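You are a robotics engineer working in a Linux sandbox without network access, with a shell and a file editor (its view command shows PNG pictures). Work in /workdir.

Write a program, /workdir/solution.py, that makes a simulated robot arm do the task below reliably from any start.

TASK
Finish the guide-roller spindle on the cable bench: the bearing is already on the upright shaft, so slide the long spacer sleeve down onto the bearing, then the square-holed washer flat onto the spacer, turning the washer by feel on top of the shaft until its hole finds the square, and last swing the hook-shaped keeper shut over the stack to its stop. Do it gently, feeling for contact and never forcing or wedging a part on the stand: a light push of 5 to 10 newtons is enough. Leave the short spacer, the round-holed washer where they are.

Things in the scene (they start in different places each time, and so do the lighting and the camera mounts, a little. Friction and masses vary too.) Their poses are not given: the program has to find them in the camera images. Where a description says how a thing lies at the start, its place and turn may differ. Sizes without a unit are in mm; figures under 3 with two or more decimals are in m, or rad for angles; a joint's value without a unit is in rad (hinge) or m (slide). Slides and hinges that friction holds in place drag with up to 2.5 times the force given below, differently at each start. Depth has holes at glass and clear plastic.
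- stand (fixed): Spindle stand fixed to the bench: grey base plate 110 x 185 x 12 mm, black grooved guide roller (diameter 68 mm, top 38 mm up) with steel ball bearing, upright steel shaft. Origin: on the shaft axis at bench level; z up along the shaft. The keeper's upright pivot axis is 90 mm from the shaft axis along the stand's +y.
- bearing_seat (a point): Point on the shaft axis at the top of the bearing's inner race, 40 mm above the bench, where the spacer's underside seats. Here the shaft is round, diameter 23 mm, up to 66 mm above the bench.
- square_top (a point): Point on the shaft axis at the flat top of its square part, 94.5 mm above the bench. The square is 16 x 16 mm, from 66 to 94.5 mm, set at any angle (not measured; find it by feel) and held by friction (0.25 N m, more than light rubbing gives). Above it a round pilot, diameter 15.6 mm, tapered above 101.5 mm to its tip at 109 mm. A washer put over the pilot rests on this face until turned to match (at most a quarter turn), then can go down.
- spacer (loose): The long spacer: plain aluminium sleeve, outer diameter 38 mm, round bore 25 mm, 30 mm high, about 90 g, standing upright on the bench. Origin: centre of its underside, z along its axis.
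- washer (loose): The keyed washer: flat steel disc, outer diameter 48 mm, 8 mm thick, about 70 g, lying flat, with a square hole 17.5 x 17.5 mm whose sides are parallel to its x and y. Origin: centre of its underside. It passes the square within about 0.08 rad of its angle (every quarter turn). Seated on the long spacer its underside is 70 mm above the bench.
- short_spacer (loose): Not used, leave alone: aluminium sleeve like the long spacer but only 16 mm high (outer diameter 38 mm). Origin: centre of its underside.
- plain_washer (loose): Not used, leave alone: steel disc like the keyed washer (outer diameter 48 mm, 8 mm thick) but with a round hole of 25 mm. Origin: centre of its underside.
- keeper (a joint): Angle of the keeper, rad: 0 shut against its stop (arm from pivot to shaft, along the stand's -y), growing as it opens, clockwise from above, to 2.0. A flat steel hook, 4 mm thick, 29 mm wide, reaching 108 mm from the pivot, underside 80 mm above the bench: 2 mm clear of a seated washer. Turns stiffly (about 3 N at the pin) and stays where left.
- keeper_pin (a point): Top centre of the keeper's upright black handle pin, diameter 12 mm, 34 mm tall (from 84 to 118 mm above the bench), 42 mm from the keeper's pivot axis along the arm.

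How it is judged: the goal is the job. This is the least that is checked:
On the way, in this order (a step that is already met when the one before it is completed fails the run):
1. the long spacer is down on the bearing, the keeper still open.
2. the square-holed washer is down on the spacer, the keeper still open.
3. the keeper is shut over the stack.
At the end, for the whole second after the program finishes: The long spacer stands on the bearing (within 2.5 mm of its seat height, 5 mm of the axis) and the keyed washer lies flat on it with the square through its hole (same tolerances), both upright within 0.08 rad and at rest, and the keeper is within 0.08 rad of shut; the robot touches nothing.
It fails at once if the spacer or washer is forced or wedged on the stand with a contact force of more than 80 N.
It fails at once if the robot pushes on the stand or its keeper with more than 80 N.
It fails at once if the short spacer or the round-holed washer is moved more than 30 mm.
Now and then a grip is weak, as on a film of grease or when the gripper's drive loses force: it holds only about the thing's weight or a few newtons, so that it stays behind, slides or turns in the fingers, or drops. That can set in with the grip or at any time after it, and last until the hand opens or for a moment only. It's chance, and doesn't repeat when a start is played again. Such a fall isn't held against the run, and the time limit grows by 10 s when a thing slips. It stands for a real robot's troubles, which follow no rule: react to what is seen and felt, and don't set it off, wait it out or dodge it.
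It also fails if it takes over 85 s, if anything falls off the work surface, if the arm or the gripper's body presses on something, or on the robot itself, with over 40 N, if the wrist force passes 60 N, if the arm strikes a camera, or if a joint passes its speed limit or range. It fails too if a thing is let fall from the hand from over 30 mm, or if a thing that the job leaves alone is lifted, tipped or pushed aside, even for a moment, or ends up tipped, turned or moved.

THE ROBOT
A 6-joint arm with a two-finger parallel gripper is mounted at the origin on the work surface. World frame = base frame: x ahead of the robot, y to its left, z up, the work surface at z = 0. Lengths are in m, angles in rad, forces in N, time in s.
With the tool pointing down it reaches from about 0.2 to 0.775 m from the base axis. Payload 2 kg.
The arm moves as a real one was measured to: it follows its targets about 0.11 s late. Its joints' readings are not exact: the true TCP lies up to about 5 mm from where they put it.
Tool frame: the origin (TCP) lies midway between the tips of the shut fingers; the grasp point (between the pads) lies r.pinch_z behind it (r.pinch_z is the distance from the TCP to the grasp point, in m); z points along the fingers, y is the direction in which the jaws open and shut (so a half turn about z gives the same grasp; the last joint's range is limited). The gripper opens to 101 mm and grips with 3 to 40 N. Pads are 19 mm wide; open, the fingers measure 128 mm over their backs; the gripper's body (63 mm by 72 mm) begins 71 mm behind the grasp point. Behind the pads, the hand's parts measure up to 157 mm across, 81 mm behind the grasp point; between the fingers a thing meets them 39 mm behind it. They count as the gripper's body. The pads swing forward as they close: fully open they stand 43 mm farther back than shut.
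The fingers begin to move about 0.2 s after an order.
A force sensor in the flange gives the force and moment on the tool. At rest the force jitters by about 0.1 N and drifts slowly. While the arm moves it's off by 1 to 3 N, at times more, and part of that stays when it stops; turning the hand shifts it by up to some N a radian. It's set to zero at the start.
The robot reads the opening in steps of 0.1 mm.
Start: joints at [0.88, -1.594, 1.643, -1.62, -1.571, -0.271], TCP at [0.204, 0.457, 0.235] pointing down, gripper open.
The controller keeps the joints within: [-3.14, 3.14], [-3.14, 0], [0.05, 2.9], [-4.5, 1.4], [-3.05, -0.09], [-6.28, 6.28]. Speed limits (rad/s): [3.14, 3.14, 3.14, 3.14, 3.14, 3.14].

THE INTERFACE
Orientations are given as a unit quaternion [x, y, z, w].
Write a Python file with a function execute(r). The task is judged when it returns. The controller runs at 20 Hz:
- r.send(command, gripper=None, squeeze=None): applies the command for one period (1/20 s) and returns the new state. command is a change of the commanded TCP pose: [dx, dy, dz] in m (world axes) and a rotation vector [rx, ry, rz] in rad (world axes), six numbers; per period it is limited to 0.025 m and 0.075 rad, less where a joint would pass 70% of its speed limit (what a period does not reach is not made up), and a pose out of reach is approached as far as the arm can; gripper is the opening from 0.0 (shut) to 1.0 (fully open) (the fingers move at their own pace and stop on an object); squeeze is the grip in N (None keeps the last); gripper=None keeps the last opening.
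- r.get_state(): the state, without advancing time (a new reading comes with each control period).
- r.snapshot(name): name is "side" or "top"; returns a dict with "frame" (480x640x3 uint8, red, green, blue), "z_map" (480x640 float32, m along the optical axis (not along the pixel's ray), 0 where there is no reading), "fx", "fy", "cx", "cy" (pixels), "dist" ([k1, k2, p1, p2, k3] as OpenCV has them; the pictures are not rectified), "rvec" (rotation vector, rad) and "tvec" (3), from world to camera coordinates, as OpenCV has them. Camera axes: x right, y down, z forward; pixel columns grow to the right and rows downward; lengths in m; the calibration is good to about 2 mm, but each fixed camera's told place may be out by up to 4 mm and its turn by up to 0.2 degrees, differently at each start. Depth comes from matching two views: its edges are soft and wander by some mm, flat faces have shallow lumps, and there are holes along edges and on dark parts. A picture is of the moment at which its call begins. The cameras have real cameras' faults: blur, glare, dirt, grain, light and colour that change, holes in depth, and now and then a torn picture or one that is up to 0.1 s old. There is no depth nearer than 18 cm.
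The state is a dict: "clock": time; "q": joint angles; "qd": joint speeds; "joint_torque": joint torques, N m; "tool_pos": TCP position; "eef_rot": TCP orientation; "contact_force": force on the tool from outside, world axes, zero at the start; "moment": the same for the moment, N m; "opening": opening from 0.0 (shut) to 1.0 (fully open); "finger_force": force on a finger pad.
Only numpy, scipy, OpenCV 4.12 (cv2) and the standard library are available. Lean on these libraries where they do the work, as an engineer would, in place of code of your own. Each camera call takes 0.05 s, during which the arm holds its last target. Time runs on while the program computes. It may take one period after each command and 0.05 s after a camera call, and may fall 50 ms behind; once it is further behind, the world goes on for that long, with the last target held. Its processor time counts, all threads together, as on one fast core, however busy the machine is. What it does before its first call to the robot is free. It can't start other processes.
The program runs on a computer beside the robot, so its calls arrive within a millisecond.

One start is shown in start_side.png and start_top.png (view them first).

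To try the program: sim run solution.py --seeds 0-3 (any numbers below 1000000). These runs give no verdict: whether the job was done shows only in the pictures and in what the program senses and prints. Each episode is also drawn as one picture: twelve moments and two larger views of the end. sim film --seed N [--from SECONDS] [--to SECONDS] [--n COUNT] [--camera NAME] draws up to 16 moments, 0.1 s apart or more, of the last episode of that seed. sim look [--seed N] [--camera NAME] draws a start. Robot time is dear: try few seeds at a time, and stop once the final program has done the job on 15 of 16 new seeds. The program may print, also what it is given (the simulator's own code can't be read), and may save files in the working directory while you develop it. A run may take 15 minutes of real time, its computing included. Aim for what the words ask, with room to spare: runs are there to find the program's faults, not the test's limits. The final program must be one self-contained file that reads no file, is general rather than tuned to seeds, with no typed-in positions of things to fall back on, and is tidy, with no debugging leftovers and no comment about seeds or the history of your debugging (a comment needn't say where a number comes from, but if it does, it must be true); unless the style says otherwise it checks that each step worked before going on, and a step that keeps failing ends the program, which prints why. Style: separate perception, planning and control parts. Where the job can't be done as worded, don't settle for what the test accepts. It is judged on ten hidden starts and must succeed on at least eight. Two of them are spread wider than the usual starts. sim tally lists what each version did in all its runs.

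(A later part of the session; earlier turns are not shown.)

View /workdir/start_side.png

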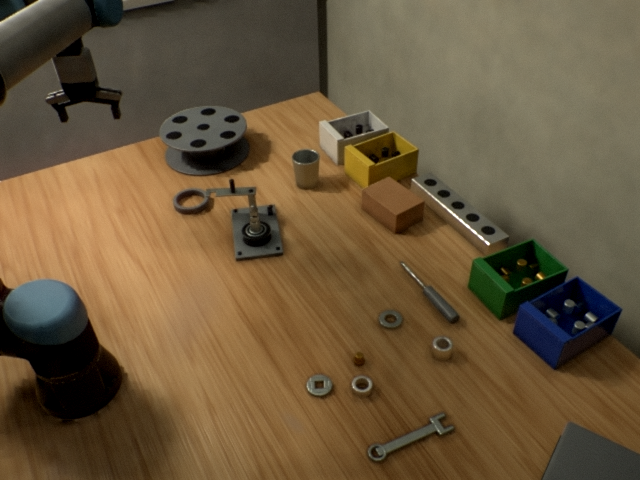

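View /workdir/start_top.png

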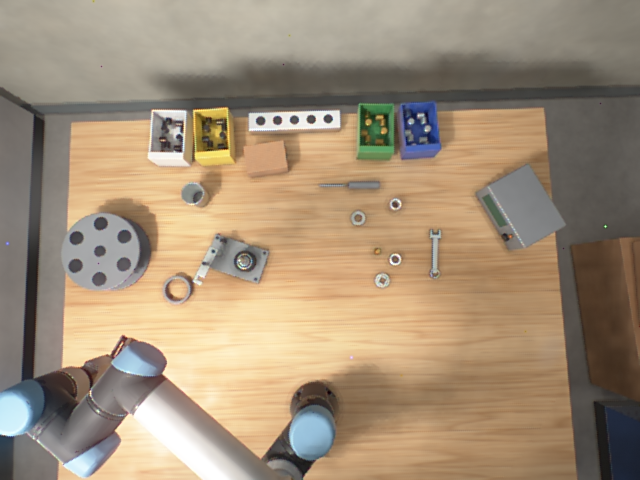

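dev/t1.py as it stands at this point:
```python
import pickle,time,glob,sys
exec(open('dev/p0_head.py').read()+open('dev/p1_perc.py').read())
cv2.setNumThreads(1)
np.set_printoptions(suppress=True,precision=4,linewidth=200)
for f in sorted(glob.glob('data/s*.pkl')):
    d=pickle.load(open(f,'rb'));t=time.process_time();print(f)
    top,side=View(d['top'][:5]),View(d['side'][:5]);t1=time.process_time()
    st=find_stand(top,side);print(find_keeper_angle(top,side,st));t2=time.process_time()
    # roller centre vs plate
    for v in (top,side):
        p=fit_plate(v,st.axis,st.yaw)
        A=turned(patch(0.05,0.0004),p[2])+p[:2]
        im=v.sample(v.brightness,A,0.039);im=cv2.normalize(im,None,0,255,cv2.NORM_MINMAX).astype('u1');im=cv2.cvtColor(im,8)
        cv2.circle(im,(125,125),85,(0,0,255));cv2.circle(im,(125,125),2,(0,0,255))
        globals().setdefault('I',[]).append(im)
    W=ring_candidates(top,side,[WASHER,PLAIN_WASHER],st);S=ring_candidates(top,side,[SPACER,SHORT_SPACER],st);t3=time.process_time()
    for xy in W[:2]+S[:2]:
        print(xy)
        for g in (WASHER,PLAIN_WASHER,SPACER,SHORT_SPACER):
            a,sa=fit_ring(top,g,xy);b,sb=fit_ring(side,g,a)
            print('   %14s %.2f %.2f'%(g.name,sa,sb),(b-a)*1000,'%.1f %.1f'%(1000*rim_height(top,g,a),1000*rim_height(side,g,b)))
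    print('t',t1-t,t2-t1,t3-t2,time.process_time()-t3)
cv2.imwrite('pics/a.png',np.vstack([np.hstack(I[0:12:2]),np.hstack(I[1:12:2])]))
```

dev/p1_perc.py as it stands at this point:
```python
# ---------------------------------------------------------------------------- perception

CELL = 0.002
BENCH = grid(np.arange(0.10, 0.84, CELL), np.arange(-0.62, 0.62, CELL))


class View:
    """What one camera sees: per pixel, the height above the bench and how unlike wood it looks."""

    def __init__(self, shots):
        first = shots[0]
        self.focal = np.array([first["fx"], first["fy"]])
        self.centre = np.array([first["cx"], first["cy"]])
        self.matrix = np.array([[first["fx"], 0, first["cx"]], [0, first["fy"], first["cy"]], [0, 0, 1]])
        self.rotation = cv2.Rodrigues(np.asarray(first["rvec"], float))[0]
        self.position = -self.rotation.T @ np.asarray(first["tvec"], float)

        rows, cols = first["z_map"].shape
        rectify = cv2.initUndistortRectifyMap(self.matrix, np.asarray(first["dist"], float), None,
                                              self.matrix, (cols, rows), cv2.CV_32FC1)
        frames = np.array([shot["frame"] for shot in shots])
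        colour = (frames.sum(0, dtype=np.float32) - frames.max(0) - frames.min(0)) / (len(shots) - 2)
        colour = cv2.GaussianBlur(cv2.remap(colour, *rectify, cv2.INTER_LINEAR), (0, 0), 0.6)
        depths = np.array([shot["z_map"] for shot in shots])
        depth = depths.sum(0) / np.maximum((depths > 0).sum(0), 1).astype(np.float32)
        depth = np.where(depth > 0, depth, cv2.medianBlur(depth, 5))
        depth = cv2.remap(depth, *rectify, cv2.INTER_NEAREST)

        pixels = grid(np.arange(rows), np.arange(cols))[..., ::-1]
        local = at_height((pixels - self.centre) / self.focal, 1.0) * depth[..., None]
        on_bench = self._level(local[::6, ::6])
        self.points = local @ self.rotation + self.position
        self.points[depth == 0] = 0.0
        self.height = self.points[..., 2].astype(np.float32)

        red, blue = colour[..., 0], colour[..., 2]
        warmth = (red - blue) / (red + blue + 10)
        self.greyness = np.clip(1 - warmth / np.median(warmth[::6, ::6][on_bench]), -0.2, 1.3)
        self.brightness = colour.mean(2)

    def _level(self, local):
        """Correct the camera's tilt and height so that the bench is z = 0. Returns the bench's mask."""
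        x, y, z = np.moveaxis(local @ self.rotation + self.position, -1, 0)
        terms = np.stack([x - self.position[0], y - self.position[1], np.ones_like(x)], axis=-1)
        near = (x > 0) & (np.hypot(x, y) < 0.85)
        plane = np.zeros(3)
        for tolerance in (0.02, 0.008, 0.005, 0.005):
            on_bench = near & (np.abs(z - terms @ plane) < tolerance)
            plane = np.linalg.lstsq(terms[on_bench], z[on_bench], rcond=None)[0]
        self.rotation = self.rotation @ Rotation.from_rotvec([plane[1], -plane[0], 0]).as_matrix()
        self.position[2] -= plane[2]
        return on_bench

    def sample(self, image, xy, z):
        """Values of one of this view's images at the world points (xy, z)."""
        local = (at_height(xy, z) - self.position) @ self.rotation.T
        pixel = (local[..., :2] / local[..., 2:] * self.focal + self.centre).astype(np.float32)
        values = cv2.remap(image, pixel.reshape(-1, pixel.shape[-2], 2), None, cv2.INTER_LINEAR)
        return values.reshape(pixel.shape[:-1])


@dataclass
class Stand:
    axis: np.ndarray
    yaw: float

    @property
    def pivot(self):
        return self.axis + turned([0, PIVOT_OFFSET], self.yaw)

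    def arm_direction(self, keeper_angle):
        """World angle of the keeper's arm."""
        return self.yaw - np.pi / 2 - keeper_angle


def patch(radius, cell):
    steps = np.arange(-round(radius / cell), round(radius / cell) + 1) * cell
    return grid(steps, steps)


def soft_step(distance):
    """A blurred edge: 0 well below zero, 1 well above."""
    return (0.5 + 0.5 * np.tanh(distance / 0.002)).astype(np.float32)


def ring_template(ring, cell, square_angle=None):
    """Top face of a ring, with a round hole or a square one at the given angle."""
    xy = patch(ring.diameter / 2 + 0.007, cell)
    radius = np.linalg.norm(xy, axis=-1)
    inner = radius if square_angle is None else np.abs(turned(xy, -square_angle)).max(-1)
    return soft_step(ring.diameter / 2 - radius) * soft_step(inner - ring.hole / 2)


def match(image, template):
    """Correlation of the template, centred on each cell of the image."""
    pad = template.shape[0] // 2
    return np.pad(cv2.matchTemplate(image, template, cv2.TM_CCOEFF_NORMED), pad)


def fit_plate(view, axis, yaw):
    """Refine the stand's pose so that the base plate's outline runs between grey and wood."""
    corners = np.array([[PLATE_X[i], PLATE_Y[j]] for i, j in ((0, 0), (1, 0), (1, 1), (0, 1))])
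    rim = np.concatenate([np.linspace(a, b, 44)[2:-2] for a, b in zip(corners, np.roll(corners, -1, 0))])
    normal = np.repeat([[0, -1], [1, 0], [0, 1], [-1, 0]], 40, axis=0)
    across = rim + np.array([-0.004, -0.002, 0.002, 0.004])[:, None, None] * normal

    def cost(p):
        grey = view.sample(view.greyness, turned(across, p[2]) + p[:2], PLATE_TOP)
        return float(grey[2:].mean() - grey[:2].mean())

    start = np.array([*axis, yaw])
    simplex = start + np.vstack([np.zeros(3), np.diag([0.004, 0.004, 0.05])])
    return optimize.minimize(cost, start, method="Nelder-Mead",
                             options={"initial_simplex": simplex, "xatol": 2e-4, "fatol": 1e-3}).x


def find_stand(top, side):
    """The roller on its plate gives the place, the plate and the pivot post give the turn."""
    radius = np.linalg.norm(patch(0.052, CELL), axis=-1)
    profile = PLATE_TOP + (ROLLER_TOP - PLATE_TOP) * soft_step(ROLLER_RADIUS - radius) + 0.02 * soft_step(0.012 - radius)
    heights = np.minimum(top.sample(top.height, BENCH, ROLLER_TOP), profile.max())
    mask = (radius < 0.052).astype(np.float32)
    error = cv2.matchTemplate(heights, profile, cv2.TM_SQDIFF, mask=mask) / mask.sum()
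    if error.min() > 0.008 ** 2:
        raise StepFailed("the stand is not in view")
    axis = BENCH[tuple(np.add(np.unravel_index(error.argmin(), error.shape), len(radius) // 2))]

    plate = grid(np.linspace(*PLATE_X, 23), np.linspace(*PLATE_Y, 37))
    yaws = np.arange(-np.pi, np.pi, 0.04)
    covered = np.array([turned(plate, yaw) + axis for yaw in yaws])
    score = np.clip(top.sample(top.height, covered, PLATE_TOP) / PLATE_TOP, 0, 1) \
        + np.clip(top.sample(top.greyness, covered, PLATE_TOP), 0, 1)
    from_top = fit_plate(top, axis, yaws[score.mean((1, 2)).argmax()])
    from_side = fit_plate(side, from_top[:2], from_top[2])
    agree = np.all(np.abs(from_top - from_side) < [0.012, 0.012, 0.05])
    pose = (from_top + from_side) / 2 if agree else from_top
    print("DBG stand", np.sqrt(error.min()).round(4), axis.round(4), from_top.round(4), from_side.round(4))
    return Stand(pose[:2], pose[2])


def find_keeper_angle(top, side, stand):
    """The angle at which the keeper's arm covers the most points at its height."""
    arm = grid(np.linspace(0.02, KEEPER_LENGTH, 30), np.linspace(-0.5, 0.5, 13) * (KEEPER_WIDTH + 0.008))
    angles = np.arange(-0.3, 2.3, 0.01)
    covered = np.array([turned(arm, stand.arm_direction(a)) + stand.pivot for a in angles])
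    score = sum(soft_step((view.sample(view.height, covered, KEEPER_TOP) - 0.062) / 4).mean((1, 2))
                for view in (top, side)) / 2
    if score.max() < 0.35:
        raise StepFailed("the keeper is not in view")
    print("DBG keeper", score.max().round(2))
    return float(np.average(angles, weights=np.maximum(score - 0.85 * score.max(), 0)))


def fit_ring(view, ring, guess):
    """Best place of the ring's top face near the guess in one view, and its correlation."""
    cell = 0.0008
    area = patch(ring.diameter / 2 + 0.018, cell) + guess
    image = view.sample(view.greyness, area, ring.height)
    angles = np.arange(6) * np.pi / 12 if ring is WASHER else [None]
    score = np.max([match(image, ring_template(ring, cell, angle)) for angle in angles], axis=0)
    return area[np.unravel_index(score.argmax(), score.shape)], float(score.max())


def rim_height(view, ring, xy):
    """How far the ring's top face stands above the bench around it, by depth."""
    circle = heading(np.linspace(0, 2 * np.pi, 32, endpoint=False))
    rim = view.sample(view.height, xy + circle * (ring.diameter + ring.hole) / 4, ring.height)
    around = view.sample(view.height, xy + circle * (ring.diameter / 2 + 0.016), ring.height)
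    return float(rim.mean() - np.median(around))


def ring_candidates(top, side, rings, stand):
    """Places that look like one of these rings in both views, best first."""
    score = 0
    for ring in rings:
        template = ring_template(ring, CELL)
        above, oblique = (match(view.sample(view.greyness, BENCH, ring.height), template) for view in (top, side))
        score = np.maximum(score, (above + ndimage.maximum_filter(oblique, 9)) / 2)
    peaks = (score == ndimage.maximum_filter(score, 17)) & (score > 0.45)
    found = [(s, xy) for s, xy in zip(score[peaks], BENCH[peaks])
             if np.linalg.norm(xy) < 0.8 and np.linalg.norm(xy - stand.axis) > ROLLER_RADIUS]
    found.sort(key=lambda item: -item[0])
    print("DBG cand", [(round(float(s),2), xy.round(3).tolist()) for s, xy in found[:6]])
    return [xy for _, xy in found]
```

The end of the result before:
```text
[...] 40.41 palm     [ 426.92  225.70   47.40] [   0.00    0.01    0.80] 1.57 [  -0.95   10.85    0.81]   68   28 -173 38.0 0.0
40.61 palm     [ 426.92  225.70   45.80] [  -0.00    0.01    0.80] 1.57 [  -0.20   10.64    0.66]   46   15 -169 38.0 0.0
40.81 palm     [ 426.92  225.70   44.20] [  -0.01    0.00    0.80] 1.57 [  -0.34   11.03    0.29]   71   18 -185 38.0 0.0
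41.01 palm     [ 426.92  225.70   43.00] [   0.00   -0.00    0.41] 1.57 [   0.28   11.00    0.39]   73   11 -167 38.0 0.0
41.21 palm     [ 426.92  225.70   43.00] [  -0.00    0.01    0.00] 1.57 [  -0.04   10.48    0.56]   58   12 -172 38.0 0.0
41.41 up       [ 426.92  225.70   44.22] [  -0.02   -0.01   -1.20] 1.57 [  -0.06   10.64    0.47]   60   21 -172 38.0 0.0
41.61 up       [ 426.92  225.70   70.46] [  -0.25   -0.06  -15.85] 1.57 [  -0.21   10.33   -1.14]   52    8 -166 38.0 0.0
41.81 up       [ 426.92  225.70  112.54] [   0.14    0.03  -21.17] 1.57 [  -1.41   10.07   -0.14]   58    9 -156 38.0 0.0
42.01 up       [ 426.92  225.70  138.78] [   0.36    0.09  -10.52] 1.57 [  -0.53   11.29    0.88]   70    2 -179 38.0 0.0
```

```bash
cd /workdir; python3 - <<'E'
s=open('dev/p1_perc.py').read()
s=s.replace('''    def cost(p):
        grey = view.sample(view.greyness, turned(across, p[2]) + p[:2], PLATE_TOP)
''','''    facing = np.sum(turned(normal, yaw) * (view.position[:2] - axis - turned(rim, yaw)), axis=1) > 0
    level = np.where(facing, PLATE_TOP / 3, PLATE_TOP)

    def cost(p):
        grey = view.sample(view.greyness, turned(across, p[2]) + p[:2], level)
''').replace('* normal\n\n    facing','* normal\n    facing')
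s=s.replace("        self.brightness = colour.mean(2)\n","")
s=s[:s.index('def ring_candidates')]+'''def ring_candidates(top, side, rings, taken):
    """Places that look like one of these rings in both views, best first, but for those taken."""
    score = 0
    for ring in rings:
        template = ring_template(ring, CELL)
        above, oblique = (match(view.sample(view.greyness, BENCH, ring.height), template) for view in (top, side))
        score = np.maximum(score, (above + ndimage.maximum_filter(oblique, 11)) / 2)
    peaks = (score == ndimage.maximum_filter(score, 17)) & (score > 0.6)
    return [xy for xy in BENCH[peaks][np.argsort(-score[peaks])]
            if all(np.linalg.norm(xy - other) > 0.025 for other in taken)]


def ring_place(top, side, ring, guess):
    return np.mean([fit_ring(view, ring, guess)[0] for view in (top, side)], axis=0)


def find_rings(top, side, stand):
    """Places of all four rings: the washers told apart by their holes, the spacers by height."""
    def squareness(xy):
        return sum(fit_ring(view, WASHER, xy)[1] - fit_ring(view, PLAIN_WASHER, xy)[1] for view in (top, side))

    def tallness(xy):
        return sum(rim_height(view, SPACER, xy) for view in (top, side))

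    washers = ring_candidates(top, side, (WASHER, PLAIN_WASHER), [stand.axis])[:2]
    spacers = ring_candidates(top, side, (SPACER, SHORT_SPACER), [stand.axis, *washers])[:2]
    if len(washers) < 2 or len(spacers) < 2:
        raise StepFailed("two washers and two spacers are not in view")
    print("DBG rings", np.round([squareness(w) for w in washers],2), np.round([tallness(w) for w in spacers],3))
    ranked = sorted(washers, key=squareness) + sorted(spacers, key=tallness)
    return {ring: ring_place(top, side, ring, xy)
            for ring, xy in zip((PLAIN_WASHER, WASHER, SHORT_SPACER, SPACER), ranked)}


def find_obstacles(top):
    """Points (x, y, z) on everything that stands or lies on the bench."""
    height = cv2.blur(top.height, (3, 3))
    return top.points[(height > 0.008) | ((height > 0.002) & (top.greyness > 0.6))]


'''
open('dev/p1_perc.py','w').write(s)
E
cat > dev/p2_plan.py <<'E'
# ------------------------------------------------------------------------------ planning
# A pose is (x, y, z, yaw) of the TCP, tool down; yaw is the direction in which the jaws move.

MAX_OPENING, PAD_WIDTH, FINGER_THICKNESS = 0.101, 0.019, 0.0135
FINGER_LINK, LINK_OFFSET = 0.055, 0.0032
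GRASP_GAP = 0.007
TRAVEL_HEIGHT = 0.150


def pose(xy, z, yaw):
    return np.array([xy[0], xy[1], z, yaw])


def fingertip_setback(opening):
    """How far the fingertips stand behind the TCP at this opening: they swing on a link."""
    return np.sqrt(FINGER_LINK ** 2 - LINK_OFFSET ** 2) - np.sqrt(FINGER_LINK ** 2 - (LINK_OFFSET + opening / 2) ** 2)


def grasp_height(ring):
    """Height of the TCP above the underside of a held ring."""
    return {SPACER: 0.015, WASHER: 0.001}[ring] - fingertip_setback(ring.diameter)


def ledges(ring):
    """Heights on the shaft at which the ring can come to rest, from the top down to its seat."""
    return {SPACER: (SQUARE_TOP, ROUND_TOP, BEARING_SEAT), WASHER: (SQUARE_TOP, WASHER_SEAT)}[ring]


def finger_clearance(ring, xy, yaw, obstacles):
    """Distance from the open fingers around the ring to the nearest other thing, up to 20 mm."""
    offset = obstacles[:, :2] - xy
    distance = np.linalg.norm(offset, axis=1)
    others = (distance > ring.diameter / 2 + 0.010) & (distance < 0.12)
    reach = ring.diameter / 2 + GRASP_GAP + FINGER_THICKNESS
    half = np.where(obstacles[others, 2:] < 0.045, [reach, PAD_WIDTH / 2], [0.08, 0.036])
    outside = np.maximum(np.abs(turned(offset[others], -yaw)) - half, 0)
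    return np.linalg.norm(outside, axis=1).min(initial=0.02)


def plan_grasps(ring, xy, obstacles, yaw_now, yaw_home):
    """Jaw directions for a ring: two at right angles, which centres it, or one if room is short."""
    yaws = yaw_now + np.linspace(-np.pi / 2, np.pi / 2, 36, endpoint=False)
    single = np.array([finger_clearance(ring, xy, yaw, obstacles) for yaw in yaws])
    crossed = np.minimum(single, np.roll(single, len(yaws) // 2))
    detour = 0.002 * np.abs(yaws - yaw_now)
    print("DBG clearance", crossed.max().round(4), single.max().round(4))
    if crossed.max() < 0.006:
        return [yaws[np.argmax(single - detour)]]
    first = yaws[np.argmax(crossed - detour)]
    return [first, first + np.copysign(np.pi / 2, yaw_home - first)]


def keeper_push_pose(stand, keeper_angle, opening, z):
    """Pose in which the jaws straddle the keeper's pin, the trailing pad against it."""
    arm = stand.arm_direction(keeper_angle)
    closing = arm + np.pi / 2
    return pose(stand.pivot + PIN_ARM * heading(arm) + (opening - PIN_DIAMETER) / 2 * heading(closing), z, closing)


def plan_path(poses, period):
    """One pose per control period through the given poses, with the corners rounded."""
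    poses = np.array(poses)
    legs = np.abs(np.diff(poses, axis=0))
    base_turn = np.abs(np.diff(np.arctan2(poses[:, 1], poses[:, 0])))
    durations = np.max([np.hypot(legs[:, 0], legs[:, 1]) / 0.38, legs[:, 2] / 0.2,
                        legs[:, 3] / 1.45, (legs[:, 3] + base_turn) / 1.9], axis=0)
    times = np.concatenate([[0], np.cumsum(durations + 1e-6)])
    ramp = 3 if times[-1] < 0.2 else 5
    ticks = np.arange(1 - ramp // 2, np.ceil(times[-1] / period) + ramp // 2 + 1) * period
    path = np.stack([np.interp(ticks, times, column) for column in poses.T], axis=1)
    return ndimage.uniform_filter1d(path, ramp, axis=0, mode="nearest")


E
cat > dev/p3_ctrl.py <<'E'
# ------------------------------------------------------------------------------- control

PERIOD = 0.05
SENSOR_LEVER = 0.33
TOUCH_FORCE, PRESS_FORCE = 2.2, 6.0
SIDE_GAIN, PRESS_GAIN, TWIST_GAIN = 3e-5, 8e-6, 0.05  # give per period, per N or N m
LIGHT_GRIP, SLIDING_GRIP, FIRM_GRIP = 4.0, 10.0, 25.0
CREEP_SPEED, SLIDE_SPEED = 0.003, 0.016


class Slipped(StepFailed):
    """The part is not, or not properly, in the fingers any more."""


def beyond(value, deadband):
    """The part of a value or vector that exceeds the deadband."""
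    size = np.linalg.norm(value)
    return value * (1 - deadband / size) if size > deadband else value * 0.0


class Arm:
    """Tool-down motion, the gripper and the sense of touch."""

    def __init__(self, robot):
        self.robot = robot
        self.state = robot.get_state()
        self.target = np.zeros(4)
        self.target = self.pose
        self.home = self.pose
        self.bias = np.zeros(6)
        self.held = None

    @property
    def pose(self):
        jaws = Rotation.from_quat(self.state["eef_rot"]).apply([0, 1, 0])
        yaw = self.target[3] + wrapped(np.arctan2(jaws[1], jaws[0]) - self.target[3])
        return np.array([*self.state["tool_pos"], yaw])

    @property
    def opening(self):
        return self.state["opening"] * MAX_OPENING

    @property
    def wrench(self):
        return np.concatenate([self.state["contact_force"], self.state["moment"]]) - self.bias

    @property
    def push(self):
        return self.wrench[2]

    @property
    def side_force(self):
        """Horizontal force at the fingers, taken from the moment, which is the quieter reading."""
        return np.array([-self.wrench[4], self.wrench[3]]) / SENSOR_LEVER

    @property
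    def unwinding(self):
        """The direction of turn (+1 or -1) that leads the wrist back toward its start."""
        return np.copysign(1.0, self.home[3] - self.target[3])

    def holds(self, ring):
        return abs(self.opening - ring.diameter) < 0.0025

    def step(self, delta=(0, 0, 0, 0), **gripper):
        self.state = self.robot.send([*delta[:3], 0.0, 0.0, delta[3]], **gripper)
        self.target = self.target + delta
        if self.held and not self.holds(self.held):
            ring, self.held = self.held, None
            raise Slipped(f"the {ring.name} slipped out of the fingers")

    def wait(self, periods):
        for _ in range(periods):
            self.step()

    def move(self, *poses):
        for point in plan_path([self.target, *poses], PERIOD):
            self.step(point - self.target)

    def raised(self, z):
        return pose(self.target, z, self.target[3])

    def travel(self, goal):
        """Go up, across and down to the goal, and make up for what the controller cut short."""
        height = max(TRAVEL_HEIGHT, goal[2])
        self.move(self.raised(max(TRAVEL_HEIGHT, self.target[2])), pose(goal, height, goal[3]), goal)
        for _ in range(3):
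            self.wait(5)
            if np.all(np.abs(self.pose - goal) < [0.001, 0.001, 0.001, 0.01]):
                return
            self.wait(3)
            self.target = self.pose
            self.move(goal)
        raise StepFailed(f"the arm cannot reach {np.round(goal[:3], 3)}")

    def tare(self, settle=3):
        self.wait(settle)
        readings = []
        for _ in range(3):
            self.step()
            readings.append(self.wrench)
        self.bias = self.bias + np.mean(readings, axis=0)

    def set_jaws(self, opening, wait=True):
        self.held = None
        self.step(gripper=opening / MAX_OPENING)
        for _ in range(25 if wait else 0):
            if abs(self.opening - opening) < 0.002:
                break
            self.step()

    def close_jaws(self, squeeze):
        """Close until the fingers stop."""
        self.step(gripper=0.0, squeeze=squeeze)
        self.wait(4)
        openings = []
        while len(openings) < 3 or (np.ptp(openings[-3:]) > 0.00025 and len(openings) < 40):
            self.step()
            openings.append(self.opening)

    def give_way(self, twist=False):
        """One period's motion that yields to the side force and, if asked, to the twist."""
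        shift = np.clip(SIDE_GAIN * beyond(self.side_force, 0.2), -0.0005, 0.0005)
        turn = np.clip(TWIST_GAIN * beyond(self.wrench[5], 0.04), -0.01, 0.01) if twist else 0.0
        return np.array([*shift, 0.0, turn])

    def centre_jaws(self):
        """Pinch a fixed post lightly and shift along the jaws until both pads bear alike."""
        self.tare()
        self.close_jaws(LIGHT_GRIP)
        along, calm = heading(self.target[3]), 0
        for _ in range(100):
            if self.opening < 0.010:
                return False
            force = self.side_force @ along
            calm = calm + 1 if abs(force) < 0.8 else 0
            if calm == 4:
                return True
            self.step(pose(SIDE_GAIN * force * along, 0, 0))
        return False

    def touch_down(self, lowest):
        """Lower the empty fingers until they touch. Returns the fingertips' height there, or None."""
        self.tare(settle=1)
        while self.target[2] > lowest:
            self.step((0, 0, -CREEP_SPEED * PERIOD, 0))
            if self.state["finger_force"] > 0.5 or self.push > TOUCH_FORCE:
                z = self.pose[2]
                self.step(self.raised(z + 0.001) - self.target)
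                return z + fingertip_setback(self.opening)
        return None

    def touch_sideways(self, direction, reach):
        """Move sideways until the held part touches. Returns the place, or None."""
        stride = 0.0004
        for _ in range(round(reach / stride)):
            self.step(pose(stride * direction, 0, 0))
            if -self.side_force @ direction > 0.7:
                xy = self.pose[:2]
                self.step(pose(xy - stride * direction - self.target[:2], 0, 0))
                return xy
        return None

    def slide_down(self, lowest, careful_at):
        """Lower the held part, yielding sideways and creeping near the heights given.

        Returns True if a light push does not move it any further, False on reaching `lowest`.
        """
        speed, pressed = CREEP_SPEED, []
        for _ in range(round(20 / PERIOD)):
            z = self.target[2]
            if z <= lowest:
                return False
            delta = self.give_way(twist=True)
            if self.push < TOUCH_FORCE:
                careful = any(-0.0015 < z - level < 0.002 for level in careful_at)
                careful |= np.linalg.norm(self.side_force) > 1.5
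                speed = min(speed * 1.3 + 0.0005, CREEP_SPEED if careful else SLIDE_SPEED)
                delta[2] = -speed * PERIOD
            elif speed >= CREEP_SPEED:
                delta[2], speed = self.pose[2] - z, 0.0
            else:
                delta[2], speed = PRESS_GAIN * (self.push - PRESS_FORCE), 0.0
            pressed = pressed + [z] if self.push > TOUCH_FORCE else []
            if len(pressed) >= 8 and pressed[-6] - z < 0.0001 and self.push > 0.8 * PRESS_FORCE:
                return True
            self.step(delta)
        raise Slipped("the part yields in the fingers")

    def turn_until_drop(self, direction, sweep):
        """Turn the held part under a light push. Returns True as soon as it stops bearing."""
        stride = 0.022
        for _ in range(round(sweep / stride)):
            if self.push < TOUCH_FORCE:
                return True
            self.step(self.give_way() + [0, 0, PRESS_GAIN * (self.push - PRESS_FORCE), direction * stride])
        return False


E
cat > dev/p4_job.py <<'E'
# ----------------------------------------------------------------------------------- job

ATTEMPTS = 4


class Job:
    """The steps of the job, each with its own check."""

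    def __init__(self, robot):
        self.robot = robot
        self.arm = Arm(robot)
        self.stand = self.keeper_angle = self.rings = self.obstacles = None  # as the cameras see them
        self.shaft = None  # the shaft's axis as the arm feels it
        self.datum = 0.0  # the arm's reading of bench level at the stand

    def run(self):
        self.attempt(self.survey)
        self.attempt(self.feel_shaft)
        self.fit(SPACER)
        self.fit(WASHER)
        self.attempt(self.shut_keeper)

    def report(self, text):
        print(f"{self.arm.state['clock']:5.1f} s: {text}")

    def attempt(self, step, retry=None):
        for _ in range(ATTEMPTS - 1):
            try:
                return step()
            except StepFailed as reason:
                self.report(f"{reason}; trying again")
                step = retry or step
        return step()

    def look(self):
        return [View([self.robot.snapshot(name) for _ in range(5)]) for name in ("top", "side")]

    def survey(self):
        top, side = self.look()
        self.stand = find_stand(top, side)
        self.keeper_angle = find_keeper_angle(top, side, self.stand)
        self.rings = find_rings(top, side, self.stand)
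        self.obstacles = find_obstacles(top)

    def feel_shaft(self):
        """Tie the arm's readings to the stand: pinch the shaft two ways, then touch its tip."""
        arm = self.arm
        arm.set_jaws(0.050, wait=False)
        guess = self.stand.axis if self.shaft is None else self.shaft
        arm.travel(pose(guess, SQUARE_TOP - 0.010, arm.target[3]))
        centred = arm.centre_jaws()
        arm.set_jaws(0.046)
        arm.move(arm.target + [0, 0, 0, arm.unwinding * np.pi / 2])
        centred &= arm.centre_jaws()
        self.shaft = arm.pose[:2]
        arm.set_jaws(0.030)
        if not centred:
            raise StepFailed("the fingers do not find the shaft")
        arm.move(arm.raised(SHAFT_TIP + 0.006))
        arm.set_jaws(0.001)
        tip = arm.touch_down(SHAFT_TIP - 0.008)
        if tip is None:
            raise StepFailed("the fingers do not find the shaft's tip")
        self.datum = tip - SHAFT_TIP
        self.report(f"DBG shaft off {np.round((self.shaft - self.stand.axis) * 1000, 1)} datum {self.datum * 1000:.1f}")

    def fit(self, ring):
        def first_try():
            self.fetch(ring)
            self.seat(ring)

        def retry():
            self.recover(ring)
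            self.seat(ring)

        self.attempt(first_try, retry)

    def holding_at(self, ring, level):
        """TCP height that puts the held ring's underside at this level on the stand."""
        return self.datum + level + grasp_height(ring)

    def fetch(self, ring):
        """Pick the ring from the bench, centred in the fingers, and bring it over the shaft."""
        arm = self.arm
        opening = ring.diameter + 2 * GRASP_GAP
        yaws = plan_grasps(ring, self.rings[ring], self.obstacles, arm.target[3], arm.home[3])
        xy = self.rings[ring] + self.shaft - self.stand.axis
        touching = self.datum - fingertip_setback(opening)
        arm.set_jaws(opening, wait=False)
        arm.travel(pose(xy, touching + 0.0035, yaws[0]))
        bench = arm.touch_down(touching - 0.006)
        if bench is None:
            raise StepFailed(f"the fingers do not find the bench beside the {ring.name}")
        self.report(f"DBG bench {(bench - self.datum) * 1000:.1f}")
        z = bench + grasp_height(ring)
        arm.move(arm.raised(z))
        for yaw in yaws[1:]:
            arm.close_jaws(LIGHT_GRIP)
            arm.set_jaws(opening)
            above = touching + SPACER.height + 0.010
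            arm.move(arm.raised(above), pose(xy, above, yaw), pose(xy, z, yaw))
        arm.close_jaws(FIRM_GRIP)
        if not arm.holds(ring):
            raise StepFailed(f"the fingers missed the {ring.name}")
        arm.held = ring
        arm.travel(pose(self.shaft, self.holding_at(ring, SHAFT_TIP + 0.004), arm.target[3]))

    def recover(self, ring):
        """Get hold of the ring again, on the shaft or on the bench."""
        arm = self.arm
        raise SystemExit

    def centre_on_shaft(self):
        """Lift the held ring off its ledge and find the middle of its play around the shaft."""
        arm = self.arm
        arm.move(arm.target + [0, 0, 0.001, 0])
        for angle in (np.pi / 2, 0):
            direction = heading(arm.target[3] + angle)
            arm.tare()
            ends = [arm.touch_sideways(sign * direction, 0.014) for sign in (1, -1)]
            if ends[0] is None or ends[1] is None:
                raise Slipped("the part is not around the shaft")
            arm.move(pose(np.mean(ends, axis=0), *arm.target[2:]))
        arm.tare()

    def seat(self, ring):
        """Take the held ring down the shaft, let go, and check its height."""
        arm = self.arm
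        levels = [self.holding_at(ring, level) for level in ledges(ring)]
        arm.step(squeeze=SLIDING_GRIP)
        arm.tare(settle=0)
        direction = arm.unwinding
        for _ in range(5):
            stopped = arm.slide_down(levels[-1] - 0.002, levels)
            self.report(f"DBG stopped {stopped} at {(arm.pose[2] - self.holding_at(ring, 0)) * 1000:.1f} xy {np.round((arm.pose[:2] - self.shaft) * 1000, 1)}")
            if not stopped or arm.pose[2] < levels[-1] + 0.002:
                break
            if ring is SPACER or not arm.turn_until_drop(direction, np.pi / 2 + 0.2):
                self.centre_on_shaft()
                direction = arm.unwinding
            else:
                arm.bias[5] += arm.wrench[5]
        else:
            raise StepFailed(f"the {ring.name} does not go down the shaft")
        self.check_seated(ring)

    def check_seated(self, ring):
        """Let go and lay the fingertips on the ring's top face to measure its height."""
        arm = self.arm
        opening = 0.028
        top = self.datum + ledges(ring)[-1] + ring.height
        arm.step((0, 0, 0.0002, 0))
        arm.set_jaws(ring.diameter + 0.008)
        arm.move(pose(self.shaft, top + 0.0025 - fingertip_setback(opening), arm.target[3]))
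        arm.set_jaws(opening)
        felt = arm.touch_down(arm.target[2] - 0.005)
        if felt is None or abs(felt - top) > 0.0015 or abs(arm.opening - opening) > 0.002:
            raise StepFailed(f"the {ring.name} is not on its seat")
        self.report(f"the {ring.name} is seated, its top {(felt - top) * 1000:+.1f} mm from nominal")

    def shut_keeper(self):
        """Push the pin along its arc until the force rises above the hinge's drag."""
        arm, stand = self.arm, Stand(self.shaft, self.stand.yaw)
        opening = 0.032
        z = self.datum + KEEPER_TOP + 0.010 - fingertip_setback(opening)
        angle = self.keeper_angle + (opening - PIN_DIAMETER) / 2 / PIN_ARM
        start = keeper_push_pose(stand, angle, opening, z)
        start[3] = arm.target[3] + wrapped(start[3] - arm.target[3], np.pi)
        arm.set_jaws(opening, wait=False)
        arm.travel(start)
        arm.tare(settle=0)
        drag, limit, force = [], 13.0, 0.0
        while force < limit and angle > -0.15:
            stride = np.clip((angle - 0.06) / 4, 0.004, min(0.04, 0.01 * (len(drag) + 1)))
            arm.step(keeper_push_pose(stand, angle - stride, opening, z) - keeper_push_pose(stand, angle, opening, z))
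            angle -= stride
            force = -arm.side_force @ heading(stand.arm_direction(angle) + np.pi / 2)
            if angle > 0.15:
                drag.append(force)
            elif drag:
                limit = min(limit, max(np.median(drag[-10:]) + 2.0, 5.0))
        arm.step(keeper_push_pose(stand, angle + 0.05, opening, z) - keeper_push_pose(stand, angle, opening, z))
        arm.wait(3)
        arm.move(arm.raised(TRAVEL_HEIGHT))
        arm.wait(3)
        self.keeper_angle = max(angle, 0.0)
        if force < limit or abs(angle) > 0.08:
            raise StepFailed(f"the keeper's stop was not felt where it should be ({angle:+.2f} rad)")
        self.report(f"the keeper is shut, its stop felt at {angle:+.3f} rad DBG {limit:.1f} {force:.1f}")


def execute(r):
    cv2.setNumThreads(1)
    job = Job(r)
    try:
        job.run()
    except StepFailed as reason:
        job.report(f"giving up: {reason}")
E
cat > dev/wrap.py <<'E'


import pickle as _pk, sys as _sys
_exec=execute
class _R:
    def __init__(s,r): s.r=r;s.log=[];s.shots={'top':[],'side':[]};s.pinch_z=r.pinch_z;s.cmd=r.get_state()['tool_pos'].copy();s.yaw=0
    def get_state(s): return s.r.get_state()
    def snapshot(s,n):
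        x=s.r.snapshot(n);s.shots[n].append(x);return x
    def send(s,c,**k):
        st=s.r.send(c,**k);s.cmd=s.cmd+c[:3];s.yaw+=c[5]
        f=_sys._getframe(1);names=[]
        while f and len(names)<8: names.append(f.f_code.co_name);f=f.f_back
        s.log.append(dict(st,cmd=s.cmd,yaw=s.yaw,tag=[n for n in names if n not in('step','wait')][0],names=names));return st
def execute(r):
    w=_R(r)
    try:_exec(w)
    except SystemExit: print('exit')
    finally:
        tag='%05d'%abs(w.shots['top'][0]['tvec'][0]*1e6);print('tag',tag)
        w.shots['end']=[r.snapshot('side') for i in range(2)]
        _pk.dump(w.log,open('/workdir/data/log%s.pkl'%tag,'wb'));_pk.dump(w.shots,open('/workdir/data/v%s.pkl'%tag,'wb'))
E
cat > dev/b.sh <<'E'
cd /workdir; cat dev/p0_head.py dev/p1_perc.py dev/p2_plan.py dev/p3_ctrl.py dev/p4_job.py > dev/all.py; cat dev/all.py dev/wrap.py > dev/run.py
E
sh dev/b.sh; time sim run dev/run.py --seeds 0-1
```

```text
seed 0: ran (66.0 s, 0.25 s of it while the program computed)
  peaks (forces smoothed over 0.04 s; joint_speed as a share of its limit): {'wrist_N': 10.83, 'joint_speed': 0.46}
  printed:
    DBG stand 0.005 [0.58  0.056] [ 0.5808  0.0566 -0.3919] [ 0.5816  0.0622 -0.3902]
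    DBG keeper 0.61
    DBG rings [0.15 0.02] [0.038 0.008]
     14.1 s: DBG shaft off [-6.2 -1.6] datum -2.9
    DBG clearance 0.0111 0.0199
     18.2 s: DBG bench 0.1
     31.4 s: DBG stopped True at 40.4 xy [0. 0.]
     33.5 s: the long spacer is seated, its top +0.2 mm from nominal
    DBG clearance 0.02 0.02
     37.8 s: DBG bench 0.4
     46.4 s: DBG stopped True at 94.2 xy [0.1 0. ]
     54.9 s: DBG stopped True at 69.8 xy [-0.7  0.3]
     57.0 s: the keyed washer is seated, its top +0.1 mm from nominal
     64.6 s: the keeper is shut, its stop felt at -0.032 rad DBG 6.6 7.6
    tag 48680
seed 1: ran (60.67 s, 0.27 s of it while the program computed)
  peaks (forces smoothed over 0.04 s; joint_speed as a share of its limit): {'wrist_N': 8.3, 'joint_speed': 0.46}
  printed:
    DBG stand 0.0056 [0.426 0.23 ] [0.4256 0.2305 0.3564] [0.4316 0.2301 0.3545]
    DBG keeper 0.61
    DBG rings [ 0.19 -0.01] [0.01  0.032]
     12.1 s: DBG shaft off [-2.9 -1.5] datum -2.6
    DBG clearance 0.02 0.02
     16.2 s: DBG bench -0.0
     33.4 s: DBG stopped True at 40.5 xy [-0.4 -0.1]
     35.4 s: the long spacer is seated, its top +0.1 mm from nominal
    DBG clearance 0.02 0.02
     40.0 s: DBG bench -0.0
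     50.7 s: DBG stopped True at 70.7 xy [ 0.1 -0. ]
     52.9 s: the keyed washer is seated, its top +0.0 mm from nominal
     59.3 s: the keeper is shut, its stop felt at -0.025 rad DBG 6.1 6.2
    tag 28641
seed 0 drawn, picture: /workdir/pics/film_9_0.png
seed 1 drawn, picture: /workdir/pics/film_9_1.png
2 run

real	1m32.232s
user	0m0.024s
sys	0m0.013s
```

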